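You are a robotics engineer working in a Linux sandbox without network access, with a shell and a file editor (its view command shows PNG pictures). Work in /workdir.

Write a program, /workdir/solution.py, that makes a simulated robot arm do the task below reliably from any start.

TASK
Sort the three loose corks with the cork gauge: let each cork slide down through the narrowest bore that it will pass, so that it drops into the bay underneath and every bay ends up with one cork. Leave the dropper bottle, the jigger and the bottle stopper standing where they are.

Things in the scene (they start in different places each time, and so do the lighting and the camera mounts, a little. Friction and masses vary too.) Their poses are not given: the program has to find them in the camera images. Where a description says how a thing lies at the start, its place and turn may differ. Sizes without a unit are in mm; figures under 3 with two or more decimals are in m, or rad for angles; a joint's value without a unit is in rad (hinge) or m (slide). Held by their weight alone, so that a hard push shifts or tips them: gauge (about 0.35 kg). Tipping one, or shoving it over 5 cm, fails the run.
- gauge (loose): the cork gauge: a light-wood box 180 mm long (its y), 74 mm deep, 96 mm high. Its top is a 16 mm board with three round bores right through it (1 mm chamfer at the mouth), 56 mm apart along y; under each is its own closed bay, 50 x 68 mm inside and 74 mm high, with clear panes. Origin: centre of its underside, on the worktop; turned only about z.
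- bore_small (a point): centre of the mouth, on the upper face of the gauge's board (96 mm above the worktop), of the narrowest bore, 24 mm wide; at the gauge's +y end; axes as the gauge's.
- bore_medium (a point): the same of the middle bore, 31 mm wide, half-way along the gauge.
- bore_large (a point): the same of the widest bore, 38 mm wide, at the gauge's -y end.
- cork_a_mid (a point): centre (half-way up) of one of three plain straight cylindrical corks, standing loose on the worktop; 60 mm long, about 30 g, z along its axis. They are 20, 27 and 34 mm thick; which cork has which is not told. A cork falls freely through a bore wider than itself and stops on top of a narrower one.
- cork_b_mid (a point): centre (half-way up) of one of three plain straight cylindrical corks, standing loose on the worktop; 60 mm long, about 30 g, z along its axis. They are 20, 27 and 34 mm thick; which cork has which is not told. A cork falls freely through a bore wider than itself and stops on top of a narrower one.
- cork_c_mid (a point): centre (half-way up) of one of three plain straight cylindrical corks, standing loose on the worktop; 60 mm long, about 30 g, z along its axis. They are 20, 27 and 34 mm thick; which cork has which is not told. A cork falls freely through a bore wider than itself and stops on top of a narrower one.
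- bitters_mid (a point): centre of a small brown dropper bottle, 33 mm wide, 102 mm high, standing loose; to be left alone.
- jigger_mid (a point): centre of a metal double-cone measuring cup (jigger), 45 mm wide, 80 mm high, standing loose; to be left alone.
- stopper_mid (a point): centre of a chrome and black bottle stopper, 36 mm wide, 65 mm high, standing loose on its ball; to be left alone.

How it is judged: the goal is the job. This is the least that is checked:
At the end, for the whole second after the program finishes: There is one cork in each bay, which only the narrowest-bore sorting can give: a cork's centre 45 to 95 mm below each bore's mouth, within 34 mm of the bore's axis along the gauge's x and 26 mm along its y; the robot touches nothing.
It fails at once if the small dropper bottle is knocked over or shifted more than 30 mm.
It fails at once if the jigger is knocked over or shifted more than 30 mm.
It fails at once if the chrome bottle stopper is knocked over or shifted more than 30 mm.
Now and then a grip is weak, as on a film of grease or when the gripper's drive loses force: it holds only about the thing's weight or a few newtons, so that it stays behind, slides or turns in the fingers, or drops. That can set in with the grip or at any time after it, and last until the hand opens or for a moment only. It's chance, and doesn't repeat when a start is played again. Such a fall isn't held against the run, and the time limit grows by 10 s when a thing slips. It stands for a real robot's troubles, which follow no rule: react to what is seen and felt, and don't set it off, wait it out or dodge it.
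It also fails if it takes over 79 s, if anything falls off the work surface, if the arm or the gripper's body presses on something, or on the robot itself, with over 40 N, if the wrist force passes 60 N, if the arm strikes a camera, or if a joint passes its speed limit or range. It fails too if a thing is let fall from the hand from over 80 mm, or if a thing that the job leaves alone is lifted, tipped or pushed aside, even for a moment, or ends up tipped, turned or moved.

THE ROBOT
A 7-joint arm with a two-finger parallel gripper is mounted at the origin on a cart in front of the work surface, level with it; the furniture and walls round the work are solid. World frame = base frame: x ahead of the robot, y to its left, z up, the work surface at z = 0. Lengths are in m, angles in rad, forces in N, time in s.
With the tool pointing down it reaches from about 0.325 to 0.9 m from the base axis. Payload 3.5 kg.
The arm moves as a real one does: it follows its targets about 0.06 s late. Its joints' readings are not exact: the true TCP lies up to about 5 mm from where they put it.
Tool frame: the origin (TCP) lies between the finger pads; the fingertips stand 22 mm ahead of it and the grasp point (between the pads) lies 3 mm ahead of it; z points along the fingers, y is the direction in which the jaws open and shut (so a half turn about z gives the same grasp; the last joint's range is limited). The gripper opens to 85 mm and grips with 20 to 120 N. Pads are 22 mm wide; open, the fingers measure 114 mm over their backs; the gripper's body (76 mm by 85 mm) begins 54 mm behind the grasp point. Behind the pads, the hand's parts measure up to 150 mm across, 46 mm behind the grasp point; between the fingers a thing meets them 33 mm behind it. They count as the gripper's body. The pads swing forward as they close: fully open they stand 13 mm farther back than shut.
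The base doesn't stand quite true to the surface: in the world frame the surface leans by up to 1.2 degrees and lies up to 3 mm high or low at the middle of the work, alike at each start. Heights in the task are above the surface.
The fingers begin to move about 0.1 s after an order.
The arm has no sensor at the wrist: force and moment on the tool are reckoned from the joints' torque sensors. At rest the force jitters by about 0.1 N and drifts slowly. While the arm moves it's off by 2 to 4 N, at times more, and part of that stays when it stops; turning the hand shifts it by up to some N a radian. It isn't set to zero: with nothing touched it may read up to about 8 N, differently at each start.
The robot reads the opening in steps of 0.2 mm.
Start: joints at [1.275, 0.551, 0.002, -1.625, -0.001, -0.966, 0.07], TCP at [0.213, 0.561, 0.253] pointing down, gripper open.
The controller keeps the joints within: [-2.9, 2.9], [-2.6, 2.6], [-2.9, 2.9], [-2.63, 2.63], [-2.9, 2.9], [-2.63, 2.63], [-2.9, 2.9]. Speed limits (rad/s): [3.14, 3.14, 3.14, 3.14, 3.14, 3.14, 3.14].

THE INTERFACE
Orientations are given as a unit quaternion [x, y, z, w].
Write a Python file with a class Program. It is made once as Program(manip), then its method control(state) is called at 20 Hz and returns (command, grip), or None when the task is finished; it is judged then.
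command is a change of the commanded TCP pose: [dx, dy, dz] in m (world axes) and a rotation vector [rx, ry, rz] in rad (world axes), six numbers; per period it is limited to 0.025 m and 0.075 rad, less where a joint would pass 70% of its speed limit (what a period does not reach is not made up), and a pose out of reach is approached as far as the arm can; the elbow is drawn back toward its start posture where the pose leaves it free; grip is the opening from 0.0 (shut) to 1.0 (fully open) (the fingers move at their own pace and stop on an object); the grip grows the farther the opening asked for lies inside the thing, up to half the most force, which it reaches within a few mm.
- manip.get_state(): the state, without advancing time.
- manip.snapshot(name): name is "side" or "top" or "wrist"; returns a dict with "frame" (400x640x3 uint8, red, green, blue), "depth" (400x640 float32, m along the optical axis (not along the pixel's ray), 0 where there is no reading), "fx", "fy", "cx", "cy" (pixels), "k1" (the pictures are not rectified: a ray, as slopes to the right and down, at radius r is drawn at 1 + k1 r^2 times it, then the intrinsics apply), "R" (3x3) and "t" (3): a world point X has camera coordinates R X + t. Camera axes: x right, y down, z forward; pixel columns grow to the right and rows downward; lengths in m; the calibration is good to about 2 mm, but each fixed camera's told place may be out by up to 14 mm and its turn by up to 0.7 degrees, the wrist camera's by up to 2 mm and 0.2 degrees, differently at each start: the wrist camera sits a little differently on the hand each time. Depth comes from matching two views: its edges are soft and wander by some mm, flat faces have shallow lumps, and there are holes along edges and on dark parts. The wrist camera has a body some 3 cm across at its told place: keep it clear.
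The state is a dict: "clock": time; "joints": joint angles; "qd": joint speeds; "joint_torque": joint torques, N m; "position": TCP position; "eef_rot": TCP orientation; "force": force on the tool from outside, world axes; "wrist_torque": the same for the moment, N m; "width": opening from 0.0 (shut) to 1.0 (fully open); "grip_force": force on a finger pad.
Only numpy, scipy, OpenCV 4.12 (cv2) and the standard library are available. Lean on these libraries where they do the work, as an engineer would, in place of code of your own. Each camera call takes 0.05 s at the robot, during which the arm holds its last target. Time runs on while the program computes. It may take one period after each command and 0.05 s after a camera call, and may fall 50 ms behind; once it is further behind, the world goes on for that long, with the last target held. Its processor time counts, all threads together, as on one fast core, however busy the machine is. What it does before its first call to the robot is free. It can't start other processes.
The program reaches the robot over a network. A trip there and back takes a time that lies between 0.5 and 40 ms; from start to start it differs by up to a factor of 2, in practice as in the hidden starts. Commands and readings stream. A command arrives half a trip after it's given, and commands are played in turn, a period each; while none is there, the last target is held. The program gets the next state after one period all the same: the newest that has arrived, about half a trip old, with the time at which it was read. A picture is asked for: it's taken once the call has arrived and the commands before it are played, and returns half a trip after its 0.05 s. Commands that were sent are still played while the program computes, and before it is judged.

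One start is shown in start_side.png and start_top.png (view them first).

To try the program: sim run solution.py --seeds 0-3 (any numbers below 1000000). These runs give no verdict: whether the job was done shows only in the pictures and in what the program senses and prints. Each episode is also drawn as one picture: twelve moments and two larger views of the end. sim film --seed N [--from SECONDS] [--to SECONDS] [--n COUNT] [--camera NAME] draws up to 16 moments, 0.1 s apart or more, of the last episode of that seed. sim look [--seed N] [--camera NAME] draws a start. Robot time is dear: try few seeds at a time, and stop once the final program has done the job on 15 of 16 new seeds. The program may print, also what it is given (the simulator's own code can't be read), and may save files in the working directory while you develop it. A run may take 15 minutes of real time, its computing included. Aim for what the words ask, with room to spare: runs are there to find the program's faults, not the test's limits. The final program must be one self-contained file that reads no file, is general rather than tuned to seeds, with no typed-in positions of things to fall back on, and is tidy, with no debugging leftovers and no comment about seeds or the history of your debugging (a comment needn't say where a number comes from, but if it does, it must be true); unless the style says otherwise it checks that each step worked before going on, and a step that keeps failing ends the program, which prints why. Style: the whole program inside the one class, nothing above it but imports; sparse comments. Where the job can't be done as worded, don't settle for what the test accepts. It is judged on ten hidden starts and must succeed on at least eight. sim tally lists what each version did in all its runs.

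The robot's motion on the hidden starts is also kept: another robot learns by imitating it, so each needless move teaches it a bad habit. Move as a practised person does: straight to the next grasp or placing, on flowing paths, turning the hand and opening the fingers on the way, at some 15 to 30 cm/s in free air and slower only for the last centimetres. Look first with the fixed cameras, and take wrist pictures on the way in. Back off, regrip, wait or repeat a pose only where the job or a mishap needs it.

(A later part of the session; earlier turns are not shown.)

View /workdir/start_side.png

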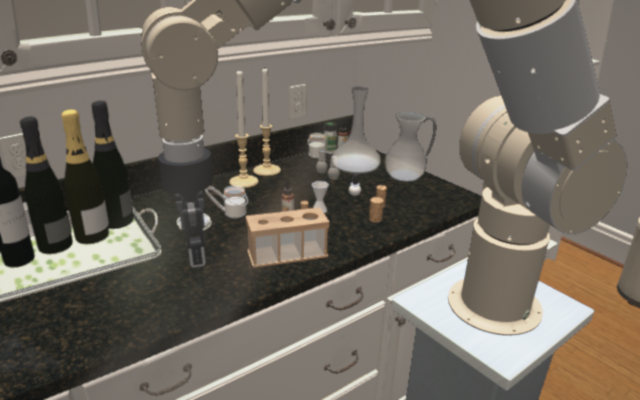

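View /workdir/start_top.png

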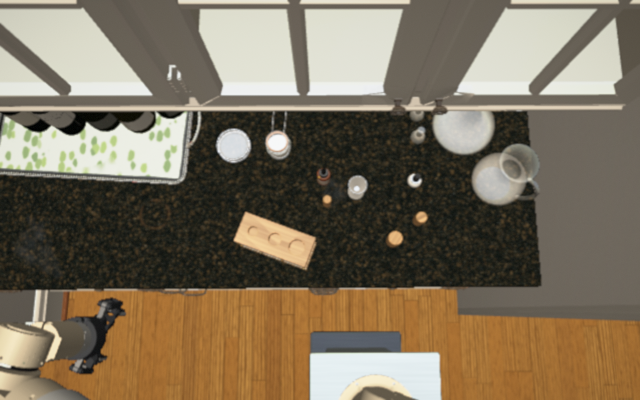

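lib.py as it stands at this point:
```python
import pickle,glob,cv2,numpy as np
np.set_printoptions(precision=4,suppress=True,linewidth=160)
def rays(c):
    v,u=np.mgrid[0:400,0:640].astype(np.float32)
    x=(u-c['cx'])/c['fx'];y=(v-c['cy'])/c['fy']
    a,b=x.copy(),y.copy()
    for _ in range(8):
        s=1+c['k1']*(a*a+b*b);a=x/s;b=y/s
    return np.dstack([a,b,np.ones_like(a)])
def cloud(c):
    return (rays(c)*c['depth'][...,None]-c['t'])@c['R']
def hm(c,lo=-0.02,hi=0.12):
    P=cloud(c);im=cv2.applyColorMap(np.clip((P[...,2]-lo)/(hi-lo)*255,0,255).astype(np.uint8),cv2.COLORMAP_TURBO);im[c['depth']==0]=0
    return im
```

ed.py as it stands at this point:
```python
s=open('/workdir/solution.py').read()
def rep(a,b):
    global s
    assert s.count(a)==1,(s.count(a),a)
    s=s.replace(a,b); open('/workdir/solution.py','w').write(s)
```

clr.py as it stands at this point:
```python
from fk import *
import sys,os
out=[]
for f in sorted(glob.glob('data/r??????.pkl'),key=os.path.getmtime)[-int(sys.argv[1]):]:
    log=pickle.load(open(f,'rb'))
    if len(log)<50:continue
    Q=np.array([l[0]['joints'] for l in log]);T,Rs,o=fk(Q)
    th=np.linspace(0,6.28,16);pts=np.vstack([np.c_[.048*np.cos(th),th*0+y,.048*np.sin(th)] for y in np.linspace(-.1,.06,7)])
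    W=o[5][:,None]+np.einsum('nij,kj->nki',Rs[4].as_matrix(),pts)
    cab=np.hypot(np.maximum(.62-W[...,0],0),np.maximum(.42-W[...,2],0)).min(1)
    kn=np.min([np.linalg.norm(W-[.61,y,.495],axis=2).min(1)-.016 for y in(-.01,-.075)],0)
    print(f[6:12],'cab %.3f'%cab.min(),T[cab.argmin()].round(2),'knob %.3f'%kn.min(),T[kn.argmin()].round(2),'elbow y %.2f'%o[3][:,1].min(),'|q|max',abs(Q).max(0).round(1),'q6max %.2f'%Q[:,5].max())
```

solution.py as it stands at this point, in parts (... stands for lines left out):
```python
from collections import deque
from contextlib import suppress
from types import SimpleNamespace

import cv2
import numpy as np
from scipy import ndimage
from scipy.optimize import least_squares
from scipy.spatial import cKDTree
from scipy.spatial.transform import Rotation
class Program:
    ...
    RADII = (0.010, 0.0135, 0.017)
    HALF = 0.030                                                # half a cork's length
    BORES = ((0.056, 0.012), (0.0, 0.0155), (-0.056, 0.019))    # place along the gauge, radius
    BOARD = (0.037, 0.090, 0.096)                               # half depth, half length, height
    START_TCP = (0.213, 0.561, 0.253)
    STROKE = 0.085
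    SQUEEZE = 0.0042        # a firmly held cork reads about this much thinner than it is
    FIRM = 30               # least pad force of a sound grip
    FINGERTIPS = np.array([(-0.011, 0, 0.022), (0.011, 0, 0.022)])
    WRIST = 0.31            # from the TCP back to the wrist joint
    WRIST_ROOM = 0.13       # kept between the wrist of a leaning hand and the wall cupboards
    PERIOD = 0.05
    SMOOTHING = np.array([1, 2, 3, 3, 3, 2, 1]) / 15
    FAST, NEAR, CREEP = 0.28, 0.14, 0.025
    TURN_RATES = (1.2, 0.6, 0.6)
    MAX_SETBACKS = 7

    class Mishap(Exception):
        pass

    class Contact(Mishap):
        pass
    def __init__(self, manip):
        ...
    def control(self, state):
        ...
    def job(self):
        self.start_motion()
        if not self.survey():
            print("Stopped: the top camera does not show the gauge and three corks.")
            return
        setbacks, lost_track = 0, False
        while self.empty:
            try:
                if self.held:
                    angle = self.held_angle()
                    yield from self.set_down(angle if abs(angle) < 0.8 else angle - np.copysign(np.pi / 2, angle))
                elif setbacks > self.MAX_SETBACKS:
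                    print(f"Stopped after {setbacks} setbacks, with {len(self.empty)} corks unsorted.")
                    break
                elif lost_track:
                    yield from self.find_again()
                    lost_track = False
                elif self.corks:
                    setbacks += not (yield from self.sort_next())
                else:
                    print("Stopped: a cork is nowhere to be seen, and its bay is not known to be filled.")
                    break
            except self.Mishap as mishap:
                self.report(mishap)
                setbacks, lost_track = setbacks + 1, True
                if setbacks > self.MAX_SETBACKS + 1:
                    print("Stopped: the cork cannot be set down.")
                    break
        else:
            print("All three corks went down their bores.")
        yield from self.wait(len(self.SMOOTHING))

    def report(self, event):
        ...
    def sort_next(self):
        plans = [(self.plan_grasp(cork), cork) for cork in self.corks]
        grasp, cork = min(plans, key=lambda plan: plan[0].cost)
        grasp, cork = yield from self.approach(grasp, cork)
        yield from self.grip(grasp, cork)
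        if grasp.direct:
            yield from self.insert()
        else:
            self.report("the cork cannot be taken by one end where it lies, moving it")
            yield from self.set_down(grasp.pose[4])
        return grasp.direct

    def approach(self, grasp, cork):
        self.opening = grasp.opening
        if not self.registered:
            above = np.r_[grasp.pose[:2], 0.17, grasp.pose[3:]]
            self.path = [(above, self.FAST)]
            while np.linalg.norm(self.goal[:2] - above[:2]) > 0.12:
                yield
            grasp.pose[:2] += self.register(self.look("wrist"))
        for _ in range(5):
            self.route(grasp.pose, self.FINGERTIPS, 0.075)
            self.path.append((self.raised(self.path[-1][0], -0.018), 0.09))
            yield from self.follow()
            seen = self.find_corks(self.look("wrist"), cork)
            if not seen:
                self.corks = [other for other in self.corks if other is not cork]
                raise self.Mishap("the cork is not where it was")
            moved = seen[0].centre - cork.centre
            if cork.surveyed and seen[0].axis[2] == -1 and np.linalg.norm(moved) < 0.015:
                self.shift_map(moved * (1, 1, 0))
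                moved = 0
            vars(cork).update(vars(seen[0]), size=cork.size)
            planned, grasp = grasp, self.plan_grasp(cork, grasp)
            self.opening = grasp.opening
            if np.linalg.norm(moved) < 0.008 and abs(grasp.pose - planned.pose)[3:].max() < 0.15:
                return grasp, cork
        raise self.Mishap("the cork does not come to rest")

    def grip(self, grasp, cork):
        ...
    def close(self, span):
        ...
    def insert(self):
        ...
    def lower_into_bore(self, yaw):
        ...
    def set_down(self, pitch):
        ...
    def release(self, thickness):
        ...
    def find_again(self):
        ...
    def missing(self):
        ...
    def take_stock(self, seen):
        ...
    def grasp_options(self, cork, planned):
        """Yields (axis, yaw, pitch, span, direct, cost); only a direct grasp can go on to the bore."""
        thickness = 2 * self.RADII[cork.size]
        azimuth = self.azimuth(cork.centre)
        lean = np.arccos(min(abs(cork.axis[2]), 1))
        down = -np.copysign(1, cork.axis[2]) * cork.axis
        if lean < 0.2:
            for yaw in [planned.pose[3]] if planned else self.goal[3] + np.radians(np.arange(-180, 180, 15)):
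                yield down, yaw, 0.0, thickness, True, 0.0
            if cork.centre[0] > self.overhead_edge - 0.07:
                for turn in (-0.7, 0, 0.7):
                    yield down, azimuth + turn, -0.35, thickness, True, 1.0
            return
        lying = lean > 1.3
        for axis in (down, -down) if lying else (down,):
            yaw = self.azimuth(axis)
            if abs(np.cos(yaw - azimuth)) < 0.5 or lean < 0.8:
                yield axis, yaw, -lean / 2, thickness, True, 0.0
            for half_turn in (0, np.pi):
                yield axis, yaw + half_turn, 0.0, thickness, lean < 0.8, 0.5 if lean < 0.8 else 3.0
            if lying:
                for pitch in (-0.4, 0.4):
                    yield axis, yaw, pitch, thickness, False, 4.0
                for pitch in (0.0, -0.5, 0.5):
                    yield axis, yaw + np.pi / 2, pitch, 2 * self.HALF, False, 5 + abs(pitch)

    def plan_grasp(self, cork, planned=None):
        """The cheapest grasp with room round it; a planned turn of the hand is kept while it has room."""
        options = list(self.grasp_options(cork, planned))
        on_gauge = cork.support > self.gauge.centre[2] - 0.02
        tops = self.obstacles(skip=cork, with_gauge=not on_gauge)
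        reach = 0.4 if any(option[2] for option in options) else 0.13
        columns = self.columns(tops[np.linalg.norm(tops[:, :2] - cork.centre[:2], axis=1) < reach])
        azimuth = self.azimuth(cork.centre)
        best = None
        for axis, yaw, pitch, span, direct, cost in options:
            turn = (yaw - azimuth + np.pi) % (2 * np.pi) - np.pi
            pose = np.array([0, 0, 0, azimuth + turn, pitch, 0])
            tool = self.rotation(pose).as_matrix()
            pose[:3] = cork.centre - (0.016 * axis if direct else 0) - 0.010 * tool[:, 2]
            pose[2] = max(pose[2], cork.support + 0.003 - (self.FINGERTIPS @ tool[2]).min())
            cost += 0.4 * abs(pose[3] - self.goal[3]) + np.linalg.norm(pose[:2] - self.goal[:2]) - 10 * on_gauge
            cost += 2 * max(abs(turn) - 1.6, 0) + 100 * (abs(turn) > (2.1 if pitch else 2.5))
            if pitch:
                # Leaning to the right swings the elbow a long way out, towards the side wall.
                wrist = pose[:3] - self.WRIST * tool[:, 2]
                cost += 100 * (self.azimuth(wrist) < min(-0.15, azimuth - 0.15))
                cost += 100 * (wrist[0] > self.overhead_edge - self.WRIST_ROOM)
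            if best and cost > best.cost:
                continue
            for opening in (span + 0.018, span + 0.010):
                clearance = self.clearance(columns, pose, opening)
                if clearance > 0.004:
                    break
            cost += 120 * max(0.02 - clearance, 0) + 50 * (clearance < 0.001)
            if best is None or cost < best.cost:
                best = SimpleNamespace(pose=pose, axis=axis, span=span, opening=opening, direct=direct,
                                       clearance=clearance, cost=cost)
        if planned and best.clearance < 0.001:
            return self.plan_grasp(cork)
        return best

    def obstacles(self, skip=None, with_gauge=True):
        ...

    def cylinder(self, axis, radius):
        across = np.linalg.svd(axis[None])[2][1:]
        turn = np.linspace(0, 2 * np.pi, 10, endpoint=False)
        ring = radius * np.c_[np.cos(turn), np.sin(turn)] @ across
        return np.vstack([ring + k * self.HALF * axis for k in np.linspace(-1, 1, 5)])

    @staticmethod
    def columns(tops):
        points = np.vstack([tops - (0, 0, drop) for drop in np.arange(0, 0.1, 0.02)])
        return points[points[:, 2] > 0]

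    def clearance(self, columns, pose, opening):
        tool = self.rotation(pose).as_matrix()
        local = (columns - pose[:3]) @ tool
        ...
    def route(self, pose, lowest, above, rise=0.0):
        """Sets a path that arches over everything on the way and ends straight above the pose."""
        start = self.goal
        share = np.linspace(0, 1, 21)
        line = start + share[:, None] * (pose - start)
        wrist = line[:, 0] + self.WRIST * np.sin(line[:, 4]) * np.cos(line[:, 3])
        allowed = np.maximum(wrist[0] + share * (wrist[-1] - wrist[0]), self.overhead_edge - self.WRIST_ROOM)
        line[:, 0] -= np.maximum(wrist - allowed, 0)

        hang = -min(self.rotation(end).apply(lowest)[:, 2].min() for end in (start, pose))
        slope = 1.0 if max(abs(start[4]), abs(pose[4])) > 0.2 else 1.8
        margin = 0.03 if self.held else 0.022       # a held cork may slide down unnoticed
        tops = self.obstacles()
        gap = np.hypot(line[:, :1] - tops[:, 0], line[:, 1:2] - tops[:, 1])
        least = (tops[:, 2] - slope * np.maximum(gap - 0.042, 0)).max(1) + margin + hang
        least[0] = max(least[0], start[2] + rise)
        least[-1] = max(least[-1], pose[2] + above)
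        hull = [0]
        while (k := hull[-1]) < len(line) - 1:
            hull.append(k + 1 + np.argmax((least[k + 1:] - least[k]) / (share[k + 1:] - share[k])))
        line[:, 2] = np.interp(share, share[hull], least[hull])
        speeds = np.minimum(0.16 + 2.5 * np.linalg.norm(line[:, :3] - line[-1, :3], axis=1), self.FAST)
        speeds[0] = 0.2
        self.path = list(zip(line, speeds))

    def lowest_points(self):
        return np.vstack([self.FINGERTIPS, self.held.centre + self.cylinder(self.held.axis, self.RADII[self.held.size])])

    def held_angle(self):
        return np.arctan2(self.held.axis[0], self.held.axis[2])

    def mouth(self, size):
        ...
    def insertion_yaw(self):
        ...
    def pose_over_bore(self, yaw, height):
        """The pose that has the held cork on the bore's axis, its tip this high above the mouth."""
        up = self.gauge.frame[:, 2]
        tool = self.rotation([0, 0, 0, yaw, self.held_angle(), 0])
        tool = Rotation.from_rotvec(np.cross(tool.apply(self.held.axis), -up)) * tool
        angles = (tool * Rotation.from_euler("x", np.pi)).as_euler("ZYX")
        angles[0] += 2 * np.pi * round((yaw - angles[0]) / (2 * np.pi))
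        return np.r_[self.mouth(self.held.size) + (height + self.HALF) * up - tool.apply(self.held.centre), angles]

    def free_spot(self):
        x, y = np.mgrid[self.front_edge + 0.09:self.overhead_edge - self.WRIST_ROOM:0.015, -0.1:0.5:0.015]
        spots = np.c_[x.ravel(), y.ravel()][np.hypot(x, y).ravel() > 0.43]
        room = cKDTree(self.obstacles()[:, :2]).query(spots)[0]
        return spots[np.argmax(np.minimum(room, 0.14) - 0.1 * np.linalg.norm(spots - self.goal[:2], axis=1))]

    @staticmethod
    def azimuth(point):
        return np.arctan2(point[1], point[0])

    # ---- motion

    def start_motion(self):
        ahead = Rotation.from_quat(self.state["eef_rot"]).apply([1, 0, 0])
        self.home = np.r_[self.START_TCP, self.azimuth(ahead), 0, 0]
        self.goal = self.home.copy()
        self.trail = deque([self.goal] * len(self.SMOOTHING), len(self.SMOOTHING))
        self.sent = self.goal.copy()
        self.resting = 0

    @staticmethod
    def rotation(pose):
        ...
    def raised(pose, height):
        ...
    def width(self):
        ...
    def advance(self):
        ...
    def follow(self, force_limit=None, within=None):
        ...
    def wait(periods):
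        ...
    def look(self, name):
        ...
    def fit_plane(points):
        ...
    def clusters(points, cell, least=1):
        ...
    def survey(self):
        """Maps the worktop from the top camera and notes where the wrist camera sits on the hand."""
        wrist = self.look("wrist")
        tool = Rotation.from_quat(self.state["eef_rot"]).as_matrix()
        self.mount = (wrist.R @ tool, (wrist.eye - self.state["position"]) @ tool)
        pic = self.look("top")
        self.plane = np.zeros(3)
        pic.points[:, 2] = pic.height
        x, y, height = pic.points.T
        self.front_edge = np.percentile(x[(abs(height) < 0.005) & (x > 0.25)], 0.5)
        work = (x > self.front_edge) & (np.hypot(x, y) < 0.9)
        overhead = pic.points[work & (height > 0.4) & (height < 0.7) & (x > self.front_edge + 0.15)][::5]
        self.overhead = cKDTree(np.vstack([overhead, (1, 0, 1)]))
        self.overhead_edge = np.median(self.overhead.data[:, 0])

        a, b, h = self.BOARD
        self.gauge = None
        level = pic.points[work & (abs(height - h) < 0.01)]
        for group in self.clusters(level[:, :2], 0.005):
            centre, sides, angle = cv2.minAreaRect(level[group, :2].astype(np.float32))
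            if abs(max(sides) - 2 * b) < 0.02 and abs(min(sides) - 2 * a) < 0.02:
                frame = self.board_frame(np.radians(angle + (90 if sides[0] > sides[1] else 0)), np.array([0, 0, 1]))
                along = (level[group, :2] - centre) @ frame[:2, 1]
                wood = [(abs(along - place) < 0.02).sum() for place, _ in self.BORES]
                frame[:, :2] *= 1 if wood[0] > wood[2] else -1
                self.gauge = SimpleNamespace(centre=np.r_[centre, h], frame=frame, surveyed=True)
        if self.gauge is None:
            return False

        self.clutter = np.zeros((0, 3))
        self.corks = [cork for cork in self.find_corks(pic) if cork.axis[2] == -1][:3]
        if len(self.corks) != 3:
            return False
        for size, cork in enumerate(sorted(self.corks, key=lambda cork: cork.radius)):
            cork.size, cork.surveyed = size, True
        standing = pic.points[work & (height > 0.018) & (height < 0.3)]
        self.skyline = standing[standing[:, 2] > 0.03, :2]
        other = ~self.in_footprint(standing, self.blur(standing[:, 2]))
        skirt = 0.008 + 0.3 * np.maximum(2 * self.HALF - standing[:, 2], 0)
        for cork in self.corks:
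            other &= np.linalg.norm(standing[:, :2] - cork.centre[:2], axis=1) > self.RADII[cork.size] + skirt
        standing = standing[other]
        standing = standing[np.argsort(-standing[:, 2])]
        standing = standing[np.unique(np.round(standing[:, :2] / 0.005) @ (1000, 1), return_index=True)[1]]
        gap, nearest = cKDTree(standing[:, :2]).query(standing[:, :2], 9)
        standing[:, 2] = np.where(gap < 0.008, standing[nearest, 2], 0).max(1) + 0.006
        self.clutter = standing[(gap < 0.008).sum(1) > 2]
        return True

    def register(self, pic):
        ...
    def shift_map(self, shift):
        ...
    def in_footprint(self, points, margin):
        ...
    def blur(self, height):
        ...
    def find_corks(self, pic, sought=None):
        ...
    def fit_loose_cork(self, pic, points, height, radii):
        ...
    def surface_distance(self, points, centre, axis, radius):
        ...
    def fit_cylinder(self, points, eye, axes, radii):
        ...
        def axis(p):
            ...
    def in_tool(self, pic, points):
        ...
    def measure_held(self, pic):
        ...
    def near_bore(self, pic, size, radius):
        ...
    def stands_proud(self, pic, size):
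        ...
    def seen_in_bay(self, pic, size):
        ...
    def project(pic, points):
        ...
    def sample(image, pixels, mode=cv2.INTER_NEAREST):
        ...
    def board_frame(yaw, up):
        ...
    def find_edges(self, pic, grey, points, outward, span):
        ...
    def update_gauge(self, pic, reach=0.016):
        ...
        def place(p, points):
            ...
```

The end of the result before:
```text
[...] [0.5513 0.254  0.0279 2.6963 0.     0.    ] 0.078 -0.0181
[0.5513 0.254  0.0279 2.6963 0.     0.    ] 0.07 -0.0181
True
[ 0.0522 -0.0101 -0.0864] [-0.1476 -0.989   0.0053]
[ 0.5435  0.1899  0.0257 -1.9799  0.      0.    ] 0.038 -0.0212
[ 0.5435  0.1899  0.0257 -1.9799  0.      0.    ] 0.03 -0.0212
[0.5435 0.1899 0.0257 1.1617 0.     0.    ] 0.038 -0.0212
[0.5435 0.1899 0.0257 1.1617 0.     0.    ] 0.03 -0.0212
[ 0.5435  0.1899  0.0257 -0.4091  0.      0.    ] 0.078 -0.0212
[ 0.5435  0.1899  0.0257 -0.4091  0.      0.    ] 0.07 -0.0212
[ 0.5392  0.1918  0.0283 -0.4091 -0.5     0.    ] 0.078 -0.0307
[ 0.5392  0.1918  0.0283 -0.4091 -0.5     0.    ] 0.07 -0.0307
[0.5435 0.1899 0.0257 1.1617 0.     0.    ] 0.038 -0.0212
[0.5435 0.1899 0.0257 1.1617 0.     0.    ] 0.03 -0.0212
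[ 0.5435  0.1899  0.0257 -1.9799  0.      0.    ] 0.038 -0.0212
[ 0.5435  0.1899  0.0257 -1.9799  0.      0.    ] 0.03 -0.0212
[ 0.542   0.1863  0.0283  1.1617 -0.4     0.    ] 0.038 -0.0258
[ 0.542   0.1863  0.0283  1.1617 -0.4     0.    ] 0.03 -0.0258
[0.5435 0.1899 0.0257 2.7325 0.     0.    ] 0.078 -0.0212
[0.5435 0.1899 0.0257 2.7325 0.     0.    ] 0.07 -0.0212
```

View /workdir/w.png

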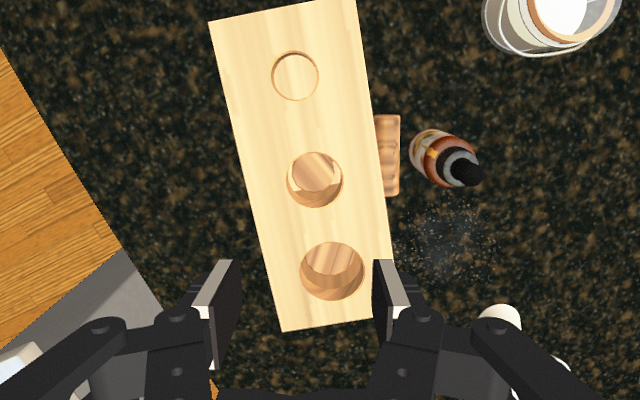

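```bash
cd /workdir; cat > v6.py <<'E'
from lib import *
import solution
R={};ed=[];bx=[];cx=[]
st=pickle.load(open(glob.glob('data/p0*')[0],'rb'))['st']
for f in sorted(glob.glob('data/r*_02.pkl')):
    L=[pickle.load(open(f.replace('_02','_0%d'%j),'rb'))[2] for j in range(3)]
    class M:
        def snapshot(s,n):return L.pop(0)
    S=solution.Program(M());S.state=st;S.start_motion();S.survey();S.register(S.look('wrist'))
    O=S.overhead.data+S.top_shift;O=O[(O[:,1]>.05)&(O[:,1]<.5)]
    ed.append(S.overhead_edge);bx.append(max(S.mouth(k)[0] for k in range(3)));cx.append(max(c.centre[0] for c in S.corks))
    for z in range(40,62,2):
        k=O[abs(O[:,2]-z/100)<.01]
        if len(k)>3:R.setdefault(z,[]).append(np.percentile(k[:,0],[10,40]))
for z in sorted(R):print(z,np.mean(R[z],0),len(R[z]))
print(np.mean(ed),np.std(ed),np.sort(bx).round(3),np.sort(cx).round(3))
E
python3 v6.py
```

```text
40 [0.6319 0.6332] 20
42 [0.6267 0.6289] 31
44 [0.6242 0.6259] 31
46 [0.6201 0.6222] 31
48 [0.6521 0.7   ] 31
50 [0.6192 0.6217] 31
52 [0.6205 0.626 ] 31
54 [0.6181 0.6205] 31
56 [0.6183 0.6207] 31
58 [0.619  0.6213] 31
60 [0.6197 0.6219] 31
0.6353568029219677 0.0032838767181280403 [0.443 0.444 0.447 0.45  0.453 0.464 0.466 0.473 0.476 0.478 0.488 0.489 0.489 0.494 0.497 0.5   0.503 0.503 0.51  0.511 0.512 0.516 0.519 0.521 0.521 0.521
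 0.533 0.539 0.543 0.547 0.551] [0.439 0.448 0.451 0.463 0.464 0.479 0.486 0.486 0.487 0.489 0.492 0.493 0.495 0.502 0.505 0.505 0.506 0.508 0.508 0.509 0.511 0.512 0.512 0.515 0.518 0.518
 0.526 0.527 0.532 0.539 0.541]
```

```bash
cd /workdir; python3 - <<'E'
from ed import rep
import ed
rep("np.median(self.overhead.data[:, 0])","np.percentile(self.overhead.data[:, 0], 15)")
rep("WRIST_ROOM = 0.13 ","WRIST_ROOM = 0.12 ")
rep("""        wrist = line[:, 0] + self.WRIST * np.sin(line[:, 4]) * np.cos(line[:, 3])
        allowed = np.maximum(wrist[0] + share * (wrist[-1] - wrist[0]), self.overhead_edge - self.WRIST_ROOM)
        line[:, 0] -= np.maximum(wrist - allowed, 0)

        hang = -min(self.rotation(end).apply(lowest)[:, 2].min() for end in (start, pose))
        slope = 1.0 if max(abs(start[4]), abs(pose[4])) > 0.2 else 1.8
""","""        leaning = abs(line[[0, -1], 4]) > 0.2
        if leaning.any() and abs(pose[3] - start[3]) > 0.8:
            # Turning a leaning hand far would throw the elbow about, so it is turned while upright.
            upright = (0.3 if leaning[0] else 0.01, 0.7 if leaning[1] else 0.99)
            line[:, 3] = np.interp(share, upright, (start[3], pose[3]))
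            line[:, 4] = np.interp(share, (0, *upright, 1), (start[4], 0, 0, pose[4]))

        hang = -min(self.rotation(sample).apply(lowest)[:, 2].min() for sample in line[::5])
        slope = 1.0 if leaning.any() else 1.8
""")
rep("""            pose = np.array([0, 0, 0, azimuth + turn, pitch, 0])
            tool = self.rotation(pose).as_matrix()
""","""            pose = np.array([0, 0, 0, azimuth + turn, pitch, 0])
            if direct and not pitch:
                pose[4:] = -self.lean_back(cork.centre) * np.array([np.cos(yaw), np.sin(yaw)])
            tool = self.rotation(pose).as_matrix()
""")
rep("""        up = self.gauge.frame[:, 2]
        tool =""","""        mouth = self.mouth(self.held.size)
        up = self.gauge.frame[:, 2] - (self.lean_back(mouth) if abs(self.held_angle()) < 0.2 else 0, 0, 0)
        tool =""")
rep("np.r_[self.mouth(self.held.size) + (height","np.r_[mouth + (height")
rep("""    def lowest_points(self):""",'''    def lean_back(self, point):
        """The slight lean that keeps the wrist housing off the wall cupboards at a far point."""
        room = np.interp(self.azimuth(point), (-0.2, 0.3), (0.11, 0.085))
        return np.clip((point[0] + room - self.overhead_edge) / self.WRIST, 0, 0.07)

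    def lowest_points(self):''')
rep("self.overhead_edge - 0.07:","self.overhead_edge - 0.06:")
rep("0.5 if lean < 0.8 else 3.0","0.5 if lean < 0.8 else 8.0")
rep("False, 4.0","False, 9.0")
rep("False, 5 + abs(pitch)","False, 10 + abs(pitch)")
rep("- 10 * on_gauge","- 20 * on_gauge")
s=ed.s
a=s.index("    def free_spot");b=s.index("    @staticmethod\n    def azimuth")
rep(s[a:b],'''    def free_spot(self):
        """A roomy spot nearby where a cork lying across the arm's reach can be taken by one end."""
        x, y = np.mgrid[self.front_edge + 0.09:self.overhead_edge - self.WRIST_ROOM:0.025, -0.1:0.5:0.025]
        spots = np.c_[x.ravel(), y.ravel()][np.hypot(x, y).ravel() > 0.43]
        room = cKDTree(self.obstacles()[:, :2]).query(spots)[0]
        spots = spots[np.argsort(0.1 * np.linalg.norm(spots - self.goal[:2], axis=1) - np.minimum(room, 0.13))]
        for spot in spots[:12]:
            ground = self.plane @ np.r_[spot, 1]
            grasp = self.plan_grasp(SimpleNamespace(
                centre=np.r_[spot, ground + self.RADII[self.held.size]], size=self.held.size, support=ground,
                axis=np.array([-spot[1], spot[0], 0]) / np.hypot(*spot)))
            if grasp.direct and grasp.clearance > 0.015:
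                return spot
        return spots[0]

''')
s=ed.s
a=s.index("        setbacks, lost_track = 0, False");b=s.index("    def approach")
rep(s[a:b],'''        setbacks, lost_track = Counter(), False
        while self.empty:
            try:
                if self.held:
                    angle = self.held_angle()
                    yield from self.set_down(angle if abs(angle) < 0.8 else angle - np.copysign(np.pi / 2, angle))
                elif lost_track:
                    yield from self.find_again()
                    lost_track = False
                elif not self.corks:
                    print("Stopped: a cork is nowhere to be seen, and its bay is not known to be filled.")
                    break
                elif (yield from self.sort_next()):
                    setbacks.clear()
                else:
                    setbacks["the cork cannot be taken by one end"] += 1
            except self.Mishap as mishap:
                self.report(mishap)
                setbacks[str(mishap)] += 1
                lost_track = True
            if setbacks and max(setbacks.values()) >= self.MAX_TRIES:
                print(f"Stopped after {self.MAX_TRIES} tries: {max(setbacks, key=setbacks.get)}.")
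                break
        else:
            print("All three corks went down their bores.")
        yield from self.wait(len(self.SMOOTHING))

    def report(self, event):
        print(f"{self.state['clock']:.1f} s: {event}")

    def sort_next(self):
        """Takes the handiest cork; tells whether it was sorted or only laid down for a better grasp."""
        plans = [(self.plan_grasp(cork), cork) for cork in self.corks]
        grasp, cork = min(plans, key=lambda plan: plan[0].cost)
        grasp = yield from self.approach(grasp, cork)
        yield from self.grip(grasp, cork)
        if grasp.direct:
            yield from self.insert()
        else:
            self.report("the cork cannot be taken by one end where it lies, moving it")
            yield from self.set_down(grasp.pose[4])
        return grasp.direct

''')
rep("                return grasp, cork\n","                return grasp\n")
rep("MAX_SETBACKS = 7","MAX_TRIES = 4")
rep("import deque","import Counter, deque")
E
python3 v6.py | tail -3|cut -c1-60
(cat solution.py tail.py inj2.py; echo "MODES=['topple']") > dev.py; sim run dev.py --seeds 27-34 > o.txt; grep -v 'proud False\|gauge True\|lowered True\|drawn\|shift\|printed' o.txt; python3 clr.py 8
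```

```text
0.6200630046898595 0.0028304681007964 [0.443 0.444 0.447 0.4
 0.533 0.539 0.543 0.547 0.551] [0.439 0.448 0.451 0.463 0.4
 0.526 0.527 0.532 0.539 0.541]
seed 27: ran (22.62 s)
  peaks (forces smoothed over 0.04 s; joint_speed as a share of its limit): {'wrist_N': 6.19, 'joint_speed': 0.22}
    id 566309
      [2.48] grasp [ 0.487  0.082  0.056  1.208 -0.    -0.   ] clear 0.022 size 2 direct True span 0.034
      [3.53] INJECT topple 1 [ 0.504   0.2115  0.105   1.2839 -0.5     0.    ]
      [3.73] weak 5.8 32.2
    4.0 s: the cork slipped out of the fingers
      [3.98] not weak 0.0 19.3
      [4.63] corks wrist None [(array([0.4873, 0.0814, 0.0304]), array([ 0.,  0., -1.]), 2), (array([ 0.4713, -0.0065,  0.0297]), array([ 0.,  0., -1.]), 0)]
      [5.20] grasp [ 0.487  0.082  0.056  1.208 -0.    -0.   ] clear 0.02 size 2 direct True span 0.034
      [7.42] held True [-1.1 -0.2 27. ] 0.4
      [10.35] grasp [ 0.472 -0.009  0.055  0.161 -0.    -0.   ] clear 0.02 size 0 direct True span 0.02
      [11.62] weak 12.2 17.6
      [13.17] held True [-1.5 -0.1 26.3] -0.1
      [14.38] not weak 8.1 18.2
      [16.38] grasp [ 0.529 -0.033  0.055 -0.101 -0.03   0.003] clear 0.025 size 1 direct True span 0.027
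      [19.19] held True [-2.1 -0.1 26.7] -1.8
    All three corks went down their bores.
seed 28: ran (39.82 s)
  peaks (forces smoothed over 0.04 s; joint_speed as a share of its limit): {'wrist_N': 6.26, 'joint_speed': 0.55}
    id 364511
      [2.39] grasp [ 0.455  0.104  0.056  1.208 -0.    -0.   ] clear 0.04 size 0 direct True span 0.02
      [5.11] held True [-1.3 -2.2 26.7] 1.1
      [8.68] grasp [ 0.479  0.016  0.055  1.208 -0.    -0.   ] clear 0.062 size 1 direct True span 0.027
      [9.75] INJECT topple 0 [ 0.4371  0.2606  0.105   1.0878 -0.5     0.    ]
    12.2 s: injected
      [13.45] corks wrist None [(array([0.4244, 0.2438, 0.014 ]), array([-0.49, -0.87, -0.01]), 1)]
      [15.32] grasp [ 0.504 -0.146  0.054  1.088 -0.    -0.   ] clear 0.044 size 2 direct True span 0.034
      [18.57] held True [-1.5 -2.1 26. ] 0.9
      [21.10] corks wrist [0.4244 0.2438 0.014 ] [(array([0.4239, 0.2435, 0.0138]), array([-0.48, -0.88, -0.01]), 1)]
      [21.10] grasp [0.424 0.243 0.026 1.07  0.    0.   ] clear 0.028 size 1 direct False span 0.027
    22.2 s: the cork cannot be taken by one end where it lies, moving it
      [28.97] corks wrist [0.4054 0.175  0.0156] [(array([0.4063, 0.174 , 0.012 ]), array([ 0.41, -0.91, -0.01]), 1)]
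      [28.97] grasp [ 0.397  0.195  0.025 -1.149 -0.78   0.   ] clear 0.023 size 1 direct True span 0.027
      [36.38] held True [ 7.2 -1.9 26.2] 44.5
    All three corks went down their bores.
seed 29: ran (27.22 s, 0.05 s of it while the program computed)
  peaks (forces smoothed over 0.04 s; joint_speed as a share of its limit): {'wrist_N': 6.28, 'joint_speed': 0.29}
    id 375862
      [1.42] gauge False [0. 0. 0.]
      [2.28] grasp [ 0.406  0.136  0.058  1.208 -0.    -0.   ] clear 0.172 size 1 direct True span 0.027
      [3.35] INJECT topple 1 [ 0.56    0.2791  0.105   1.2429 -0.5     0.    ]
    5.8 s: injected
      [7.10] corks wrist None [(array([0.5527, 0.2649, 0.0146]), array([-0.33, -0.94, -0.02]), 1)]
      [8.47] grasp [ 0.48   0.002  0.056  1.243 -0.    -0.   ] clear 0.027 size 0 direct True span 0.02
      [11.57] held True [-1.3 -1.1 26.1] 0.5
      [15.36] grasp [ 0.439 -0.053  0.056  1.243 -0.    -0.   ] clear 0.059 size 2 direct True span 0.034
      [18.12] held True [-1.2 -1.4 26.2] 0.5
      [20.46] corks wrist [0.5527 0.2649 0.0146] [(array([0.5524, 0.2643, 0.0145]), array([-0.34, -0.94, -0.01]), 1)]
      [20.46] grasp [0.552 0.264 0.027 1.221 0.    0.   ] clear -0.016 size 1 direct False span 0.027
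    20.5 s: there is no room for the fingers round the cork
      [21.48] corks wrist None [(array([0.5523, 0.2642, 0.0146]), array([-0.32, -0.95, -0.01]), 1), (array([0.6754, 0.3342, 0.0044]), array([ 0.97, -0.23, -0.  ]), 1)]
      [22.13] corks wrist [0.5524 0.2643 0.0145] [(array([0.5525, 0.2645, 0.0145]), array([-0.33, -0.94, -0.01]), 1)]
      [22.13] grasp [0.552 0.265 0.027 1.233 0.    0.   ] clear -0.017 size 1 direct False span 0.027
    22.1 s: there is no room for the fingers round the cork
      [23.15] corks wrist None [(array([0.5524, 0.2639, 0.0148]), array([-0.34, -0.94, -0.01]), 1), (array([0.6779, 0.3313, 0.0069]), array([ 0.94, -0.33, -0.06]), 0)]
      [23.82] corks wrist [0.5525 0.2645 0.0145] [(array([0.5525, 0.2644, 0.0144]), array([-0.34, -0.94, -0.01]), 1)]
      [23.82] grasp [0.553 0.264 0.027 1.219 0.    0.   ] clear -0.018 size 1 direct False span 0.027
    23.8 s: there is no room for the fingers round the cork
      [24.83] corks wrist None [(array([0.5524, 0.2643, 0.0148]), array([-0.33, -0.94, -0.01]), 1), (array([0.6748, 0.3335, 0.0002]), array([ 0.95, -0.32,  0.03]), 2)]
      [25.49] corks wrist [0.5525 0.2644 0.0144] [(array([0.5526, 0.2646, 0.0146]), array([-0.33, -0.94, -0.01]), 1)]
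      [25.49] grasp [0.553 0.265 0.027 1.233 0.    0.   ] clear -0.018 size 1 direct False span 0.027
    25.5 s: there is no room for the fingers round the cork
    Stopped after 4 tries: there is no room for the fingers round the cork.
seed 30: ran (65.12 s)
  peaks (forces smoothed over 0.04 s; joint_speed as a share of its limit): {'wrist_N': 37.19, 'joint_speed': 0.48}
    id 502318
      [2.29] corks wrist [0.4317 0.1247 0.0291] [(array([0.439 , 0.1663, 0.0307]), array([ 0.,  0., -1.]), 2), (array([0.4933, 0.0611, 0.0291]), array([ 0.,  0., -1.]), 0)]
      [2.80] grasp [ 0.439  0.167  0.057  1.208 -0.    -0.   ] clear 0.009 size 2 direct True span 0.034
      [3.92] INJECT topple -1 [ 0.3963  0.2648  0.105   1.454  -0.5     0.    ]
    6.8 s: injected
      [8.07] corks wrist None [(array([0.3915, 0.2451, 0.0178]), array([-0.14, -0.99, -0.02]), 2), (array([0.6032, 0.1818, 0.0299]), array([-0.01,  0.07, -1.  ]), 2)]
      [9.43] corks wrist [0.4884 0.0128 0.027 ] [(array([0.4969, 0.053 , 0.0293]), array([ 0.,  0., -1.]), 1)]
      [9.94] grasp [ 0.497  0.054  0.055  1.454 -0.    -0.   ] clear 0.026 size 1 direct True span 0.027
      [12.36] held True [-1.2 -1.3 26.1] 0.5
      [15.99] corks wrist [ 0.4701 -0.1448  0.0246] [(array([ 0.4779, -0.1052,  0.0285]), array([ 0.,  0., -1.]), 0)]
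      [16.50] grasp [ 0.478 -0.105  0.054  1.192 -0.    -0.   ] clear 0.033 size 0 direct True span 0.02
      [19.02] weak 23.0 16.9
      [19.62] held True [-0.5 -1.1 31. ] 0.3
    20.8 s: the cork met the rim, aiming again
      [20.78] lowered False dF [2.2 3.4 3.3]
      [20.78] not weak 57.7 16.9
      [21.43] held True [-1.7 -1.1 19.3] 2.4
      [21.43] gauge False [0. 0. 0.]
    22.4 s: the cork met the rim, aiming again
      [22.44] lowered False dF [1.2 1.5 3. ]
      [22.79] held True [-1.7 -1.2 19.3] 2.4
      [22.79] gauge False [0. 0. 0.]
    23.7 s: the cork met the rim, aiming again
      [23.66] lowered False dF [1.  1.7 4. ]
      [24.01] held True [-1.7 -1.1 19.4] 2.5
      [24.01] gauge False [0. 0. 0.]
    24.9 s: the cork met the rim, aiming again
      [24.88] lowered False dF [2.8 1.6 2.3]
    24.9 s: the cork does not go into its bore
      [28.32] gauge False [0. 0. 0.]
      [28.32] corks wrist None [(array([0.4001, 0.4748, 0.0337]), array([ 0.,  0., -1.]), 0)]
      [28.83] grasp [ 0.4    0.475  0.06   2.441  0.    -0.   ] clear 0.063 size 0 direct True span 0.02
      [31.05] held True [-0.9 -1.  26.3] 1.2
      [31.05] gauge False [0. 0. 0.]
      [31.62] held True [-1.  -0.8 26.2] 0.7
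      [31.62] gauge False [0. 0. 0.]
    32.5 s: the cork met the rim, aiming again
      [32.48] lowered False dF [2.3 2.  7.3]
      [32.83] held True [-1.  -0.9 26.3] 0.5
      [32.83] gauge False [0. 0. 0.]
    33.7 s: the cork met the rim, aiming again
      [33.69] lowered False dF [1.2 1.6 2.5]
      [34.04] held True [-0.9 -1.  26.3] 0.9
      [34.04] gauge False [0. 0. 0.]
    34.9 s: the cork met the rim, aiming again
      [34.91] lowered False dF [1.6 3.1 1.7]
    34.9 s: the cork does not go into its bore
      [38.06] gauge False [0. 0. 0.]
      [38.06] corks wrist None [(array([0.4006, 0.4757, 0.0337]), array([ 0.,  0., -1.]), 0)]
      [38.57] grasp [ 0.401  0.476  0.059  2.441  0.    -0.   ] clear 0.063 size 0 direct True span 0.02
      [40.78] held True [-1.  -1.1 26.3] 1.3
      [45.81] corks wrist [0.3915 0.2451 0.0178] [(array([0.3911, 0.2481, 0.017 ]), array([0.13, 0.99, 0.01]), 2)]
      [45.81] grasp [ 0.386  0.249  0.028 -0.135 -0.5    0.   ] clear 0.034 size 2 direct False span 0.06
    47.1 s: the cork cannot be taken by one end where it lies, moving it
      [54.07] corks wrist [ 0.4258 -0.075   0.0151] [(array([ 0.4269, -0.0743,  0.0125]), array([-0.17, -0.99, -0.01]), 2)]
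      [54.07] grasp [ 0.431 -0.052  0.022 -1.739 -0.782  0.   ] clear 0.042 size 2 direct True span 0.034
      [56.53] weak 23.8 31.3
      [61.73] held True [11.8 -1.3 26.4] 45.0
      [62.95] not weak 18.8 31.7
    All three corks went down their bores.
seed 31: ran (41.86 s)
  peaks (forces smoothed over 0.04 s; joint_speed as a share of its limit): {'wrist_N': 7.66, 'joint_speed': 0.38}
    id 122912
      [2.99] grasp [ 0.509 -0.057  0.055  1.208 -0.    -0.   ] clear 0.021 size 1 direct True span 0.027
      [4.06] INJECT topple -1 [0.4038 0.2625 0.105  1.3757 0.5    0.    ]
    7.2 s: injected
      [8.41] corks wrist None [(array([0.4094, 0.2818, 0.0151]), array([-0.2 , -0.98, -0.02]), 1)]
      [9.53] grasp [ 0.443  0.072  0.056  1.376 -0.    -0.   ] clear 0.017 size 0 direct True span 0.02
      [12.09] held True [-1.5  0.1 26.2] 0.5
      [15.62] grasp [ 0.491 -0.132  0.055  1.114 -0.    -0.   ] clear 0.019 size 2 direct True span 0.034
      [18.29] held True [-1.  -0.1 26.5] 0.4
      [22.23] corks wrist [0.4094 0.2818 0.0151] [(array([0.4077, 0.2817, 0.0149]), array([0.21, 0.98, 0.01]), 1)]
      [22.23] grasp [ 0.403  0.283  0.029 -0.212 -0.5    0.   ] clear 0.033 size 1 direct False span 0.06
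    23.5 s: the cork cannot be taken by one end where it lies, moving it
      [31.79] corks wrist [0.4149 0.425  0.0188] [(array([0.4123, 0.4234, 0.0149]), array([ 0.73, -0.69, -0.02]), 1)]
      [31.79] grasp [ 0.396  0.439  0.028 -0.758 -0.773  0.   ] clear 0.12 size 1 direct True span 0.027
      [38.41] held True [ 7.5  0.  26.2] 44.6
    All three corks went down their bores.
seed 32: ran (42.13 s)
  peaks (forces smoothed over 0.04 s; joint_speed as a share of its limit): {'wrist_N': 8.88, 'joint_speed': 0.42}
    id 266953
      [1.92] gauge False [0. 0. 0.]
      [2.78] grasp [ 0.476 -0.021  0.057  1.208 -0.    -0.   ] clear 0.052 size 2 direct True span 0.034
      [5.35] held True [-1.5 -1.7 27.2] 0.6
      [8.88] grasp [ 0.486 -0.115  0.056  0.684 -0.    -0.   ] clear 0.022 size 1 direct True span 0.027
      [12.14] held True [-1.3 -1.6 26.8] 0.5
      [15.18] grasp [ 0.529  0.093  0.057  0.684 -0.    -0.   ] clear 0.017 size 0 direct True span 0.02
      [16.23] INJECT topple -1 [0.3976 0.3015 0.105  1.2729 0.5    0.    ]
    19.3 s: injected
      [20.58] corks wrist None [(array([0.3964, 0.3253, 0.0096]), array([-0.15, -0.99, -0.02]), 1)]
      [22.90] corks wrist [0.3964 0.3253 0.0096] [(array([0.3963, 0.3271, 0.0125]), array([0.13, 0.99, 0.01]), 0)]
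      [22.90] grasp [ 0.392  0.328  0.031 -0.126 -0.5    0.   ] clear 0.032 size 0 direct False span 0.06
    24.1 s: the cork cannot be taken by one end where it lies, moving it
      [30.97] corks wrist [0.4372 0.05   0.0135] [(array([0.4381, 0.0517, 0.0082]), array([ 0.13, -0.99, -0.02]), 0)]
      [30.97] grasp [ 0.435  0.074  0.025 -1.441 -0.775  0.   ] clear 0.03 size 0 direct True span 0.02
      [38.68] held True [ 5.1 -1.1 29.4] 44.8
    All three corks went down their bores.
seed 33: ran (41.49 s, 0.05 s of it while the program computed)
  peaks (forces smoothed over 0.04 s; joint_speed as a share of its limit): {'wrist_N': 9.31, 'joint_speed': 0.68}
    id 806977
      [2.58] grasp [ 0.527  0.103  0.056  1.208 -0.    -0.   ] clear 0.022 size 0 direct True span 0.02
      [3.63] INJECT topple -1 [ 0.3943  0.3389  0.105   1.23   -0.5     0.    ]
      [3.98] weak 13.5 17.3
      [4.13] not weak 58.5 15.9
    6.6 s: injected
      [7.93] corks wrist None [(array([0.3853, 0.3216, 0.0083]), array([-0.33, -0.94, -0.01]), 1), (array([0.6536, 0.3788, 0.0073]), array([0.1 , 0.99, 0.  ]), 0)]
      [9.44] grasp [ 0.468  0.032  0.056  1.23  -0.    -0.   ] clear 0.045 size 1 direct True span 0.027
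      [12.11] held True [-0.8 -1.2 25.9] 0.5
      [15.64] corks wrist [ 0.487  -0.0588  0.0276] [(array([ 0.4862, -0.0659,  0.0286]), array([ 0.,  0., -1.]), 2)]
      [15.64] grasp [ 0.486 -0.066  0.055 -0.079 -0.     0.   ] clear 0.025 size 2 direct True span 0.034
      [18.61] held True [-1.4 -1.1 25.8] -0.1
      [21.13] corks wrist [0.3853 0.3216 0.0083] [(array([0.3886, 0.3201, 0.0117]), array([0.36, 0.93, 0.  ]), 0)]
      [22.39] corks wrist [0.3886 0.3201 0.0117] [(array([0.3864, 0.3215, 0.0117]), array([0.36, 0.93, 0.01]), 0)]
      [22.39] grasp [ 0.382  0.323  0.03  -0.371 -0.5    0.   ] clear 0.036 size 0 direct False span 0.06
    23.6 s: the cork cannot be taken by one end where it lies, moving it
      [30.45] corks wrist [0.4394 0.075  0.0116] [(array([0.439 , 0.074 , 0.0085]), array([ 0.18, -0.98, -0.01]), 0)]
      [30.45] grasp [ 0.435  0.097  0.026 -1.388 -0.779  0.   ] clear 0.018 size 0 direct True span 0.02
      [38.01] held True [ 4.9 -0.9 29. ] 44.8
    All three corks went down their bores.
seed 34: ran (39.5 s)
  peaks (forces smoothed over 0.04 s; joint_speed as a share of its limit): {'wrist_N': 6.85, 'joint_speed': 0.34}
    id 012075
      [2.29] corks wrist [0.469  0.1538 0.0305] [(array([0.4741, 0.1599, 0.0305]), array([ 0.,  0., -1.]), 1)]
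      [2.29] grasp [ 0.474  0.16   0.057  1.208 -0.    -0.   ] clear 0.023 size 1 direct True span 0.027
      [3.41] INJECT topple 1 [0.5109 0.3109 0.105  1.4953 0.5    0.    ]
    5.9 s: injected
      [7.16] corks wrist None [(array([0.5104, 0.3281, 0.0146]), array([-0.05, -1.  , -0.02]), 1)]
      [8.43] grasp [ 0.463  0.068  0.056  1.495 -0.    -0.   ] clear 0.032 size 2 direct True span 0.034
      [10.74] held True [-1.6 -2.1 26.1] 0.4
      [14.03] grasp [ 0.424 -0.066  0.055  1.495 -0.    -0.   ] clear 0.129 size 0 direct True span 0.02
      [17.19] held True [-1.9 -1.7 25.8] 0.1
      [20.52] corks wrist [0.5104 0.3281 0.0146] [(array([0.511 , 0.3306, 0.0142]), array([0.05, 1.  , 0.01]), 1)]
      [20.52] grasp [ 0.511  0.331  0.026 -0.048  0.     0.   ] clear 0.012 size 1 direct False span 0.06
    21.8 s: the cork cannot be taken by one end where it lies, moving it
      [28.23] corks wrist [ 0.4373 -0.05    0.0135] [(array([ 0.4389, -0.0473,  0.009 ]), array([-0.1 , -0.99, -0.01]), 1)]
      [28.23] grasp [ 0.441 -0.024  0.023 -1.674 -0.782  0.   ] clear 0.036 size 1 direct True span 0.027
      [36.10] held True [ 7.1 -1.6 26.7] 44.8
    All three corks went down their bores.
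8 run
375862 cab 0.008 [0.55 0.26 0.13] knob 0.068 [0.48 0.04 0.14] elbow y 0.12 |q|max [1.3 0.8 0.4 2.2 0.6 1.  1.4] q6max -0.27
566309 cab 0.040 [ 0.53 -0.03  0.11] knob 0.038 [ 0.53 -0.02  0.14] elbow y 0.14 |q|max [1.3 0.8 0.3 2.1 0.3 1.  1.1] q6max -0.39
364511 cab 0.021 [0.55 0.42 0.16] knob 0.035 [ 0.5  -0.13  0.13] elbow y 0.05 |q|max [1.5 1.4 0.8 2.4 0.8 1.1 2.1] q6max 0.05
122912 cab 0.050 [ 0.49 -0.13  0.09] knob 0.042 [ 0.49 -0.12  0.13] elbow y 0.07 |q|max [1.6 1.3 0.7 2.2 0.8 1.1 2.2] q6max 0.36
502318 cab 0.061 [0.49 0.35 0.16] knob 0.055 [ 0.48 -0.11  0.12] elbow y 0.07 |q|max [1.4 1.3 0.7 2.6 1.  1.  2.3] q6max 0.92
266953 cab 0.036 [0.53 0.09 0.12] knob 0.042 [ 0.48 -0.11  0.13] elbow y 0.09 |q|max [1.5 1.3 0.7 2.6 0.8 1.2 2.3] q6max 0.90
806977 cab 0.039 [0.53 0.1  0.12] knob 0.052 [ 0.49 -0.06  0.12] elbow y 0.11 |q|max [1.5 1.2 0.7 2.5 0.8 1.2 2.4] q6max 0.94
012075 cab 0.040 [0.51 0.31 0.15] knob 0.095 [ 0.44 -0.04  0.1 ] elbow y 0.11 |q|max [1.3 1.3 0.8 2.2 0.8 1.2 2.2] q6max -0.23
```

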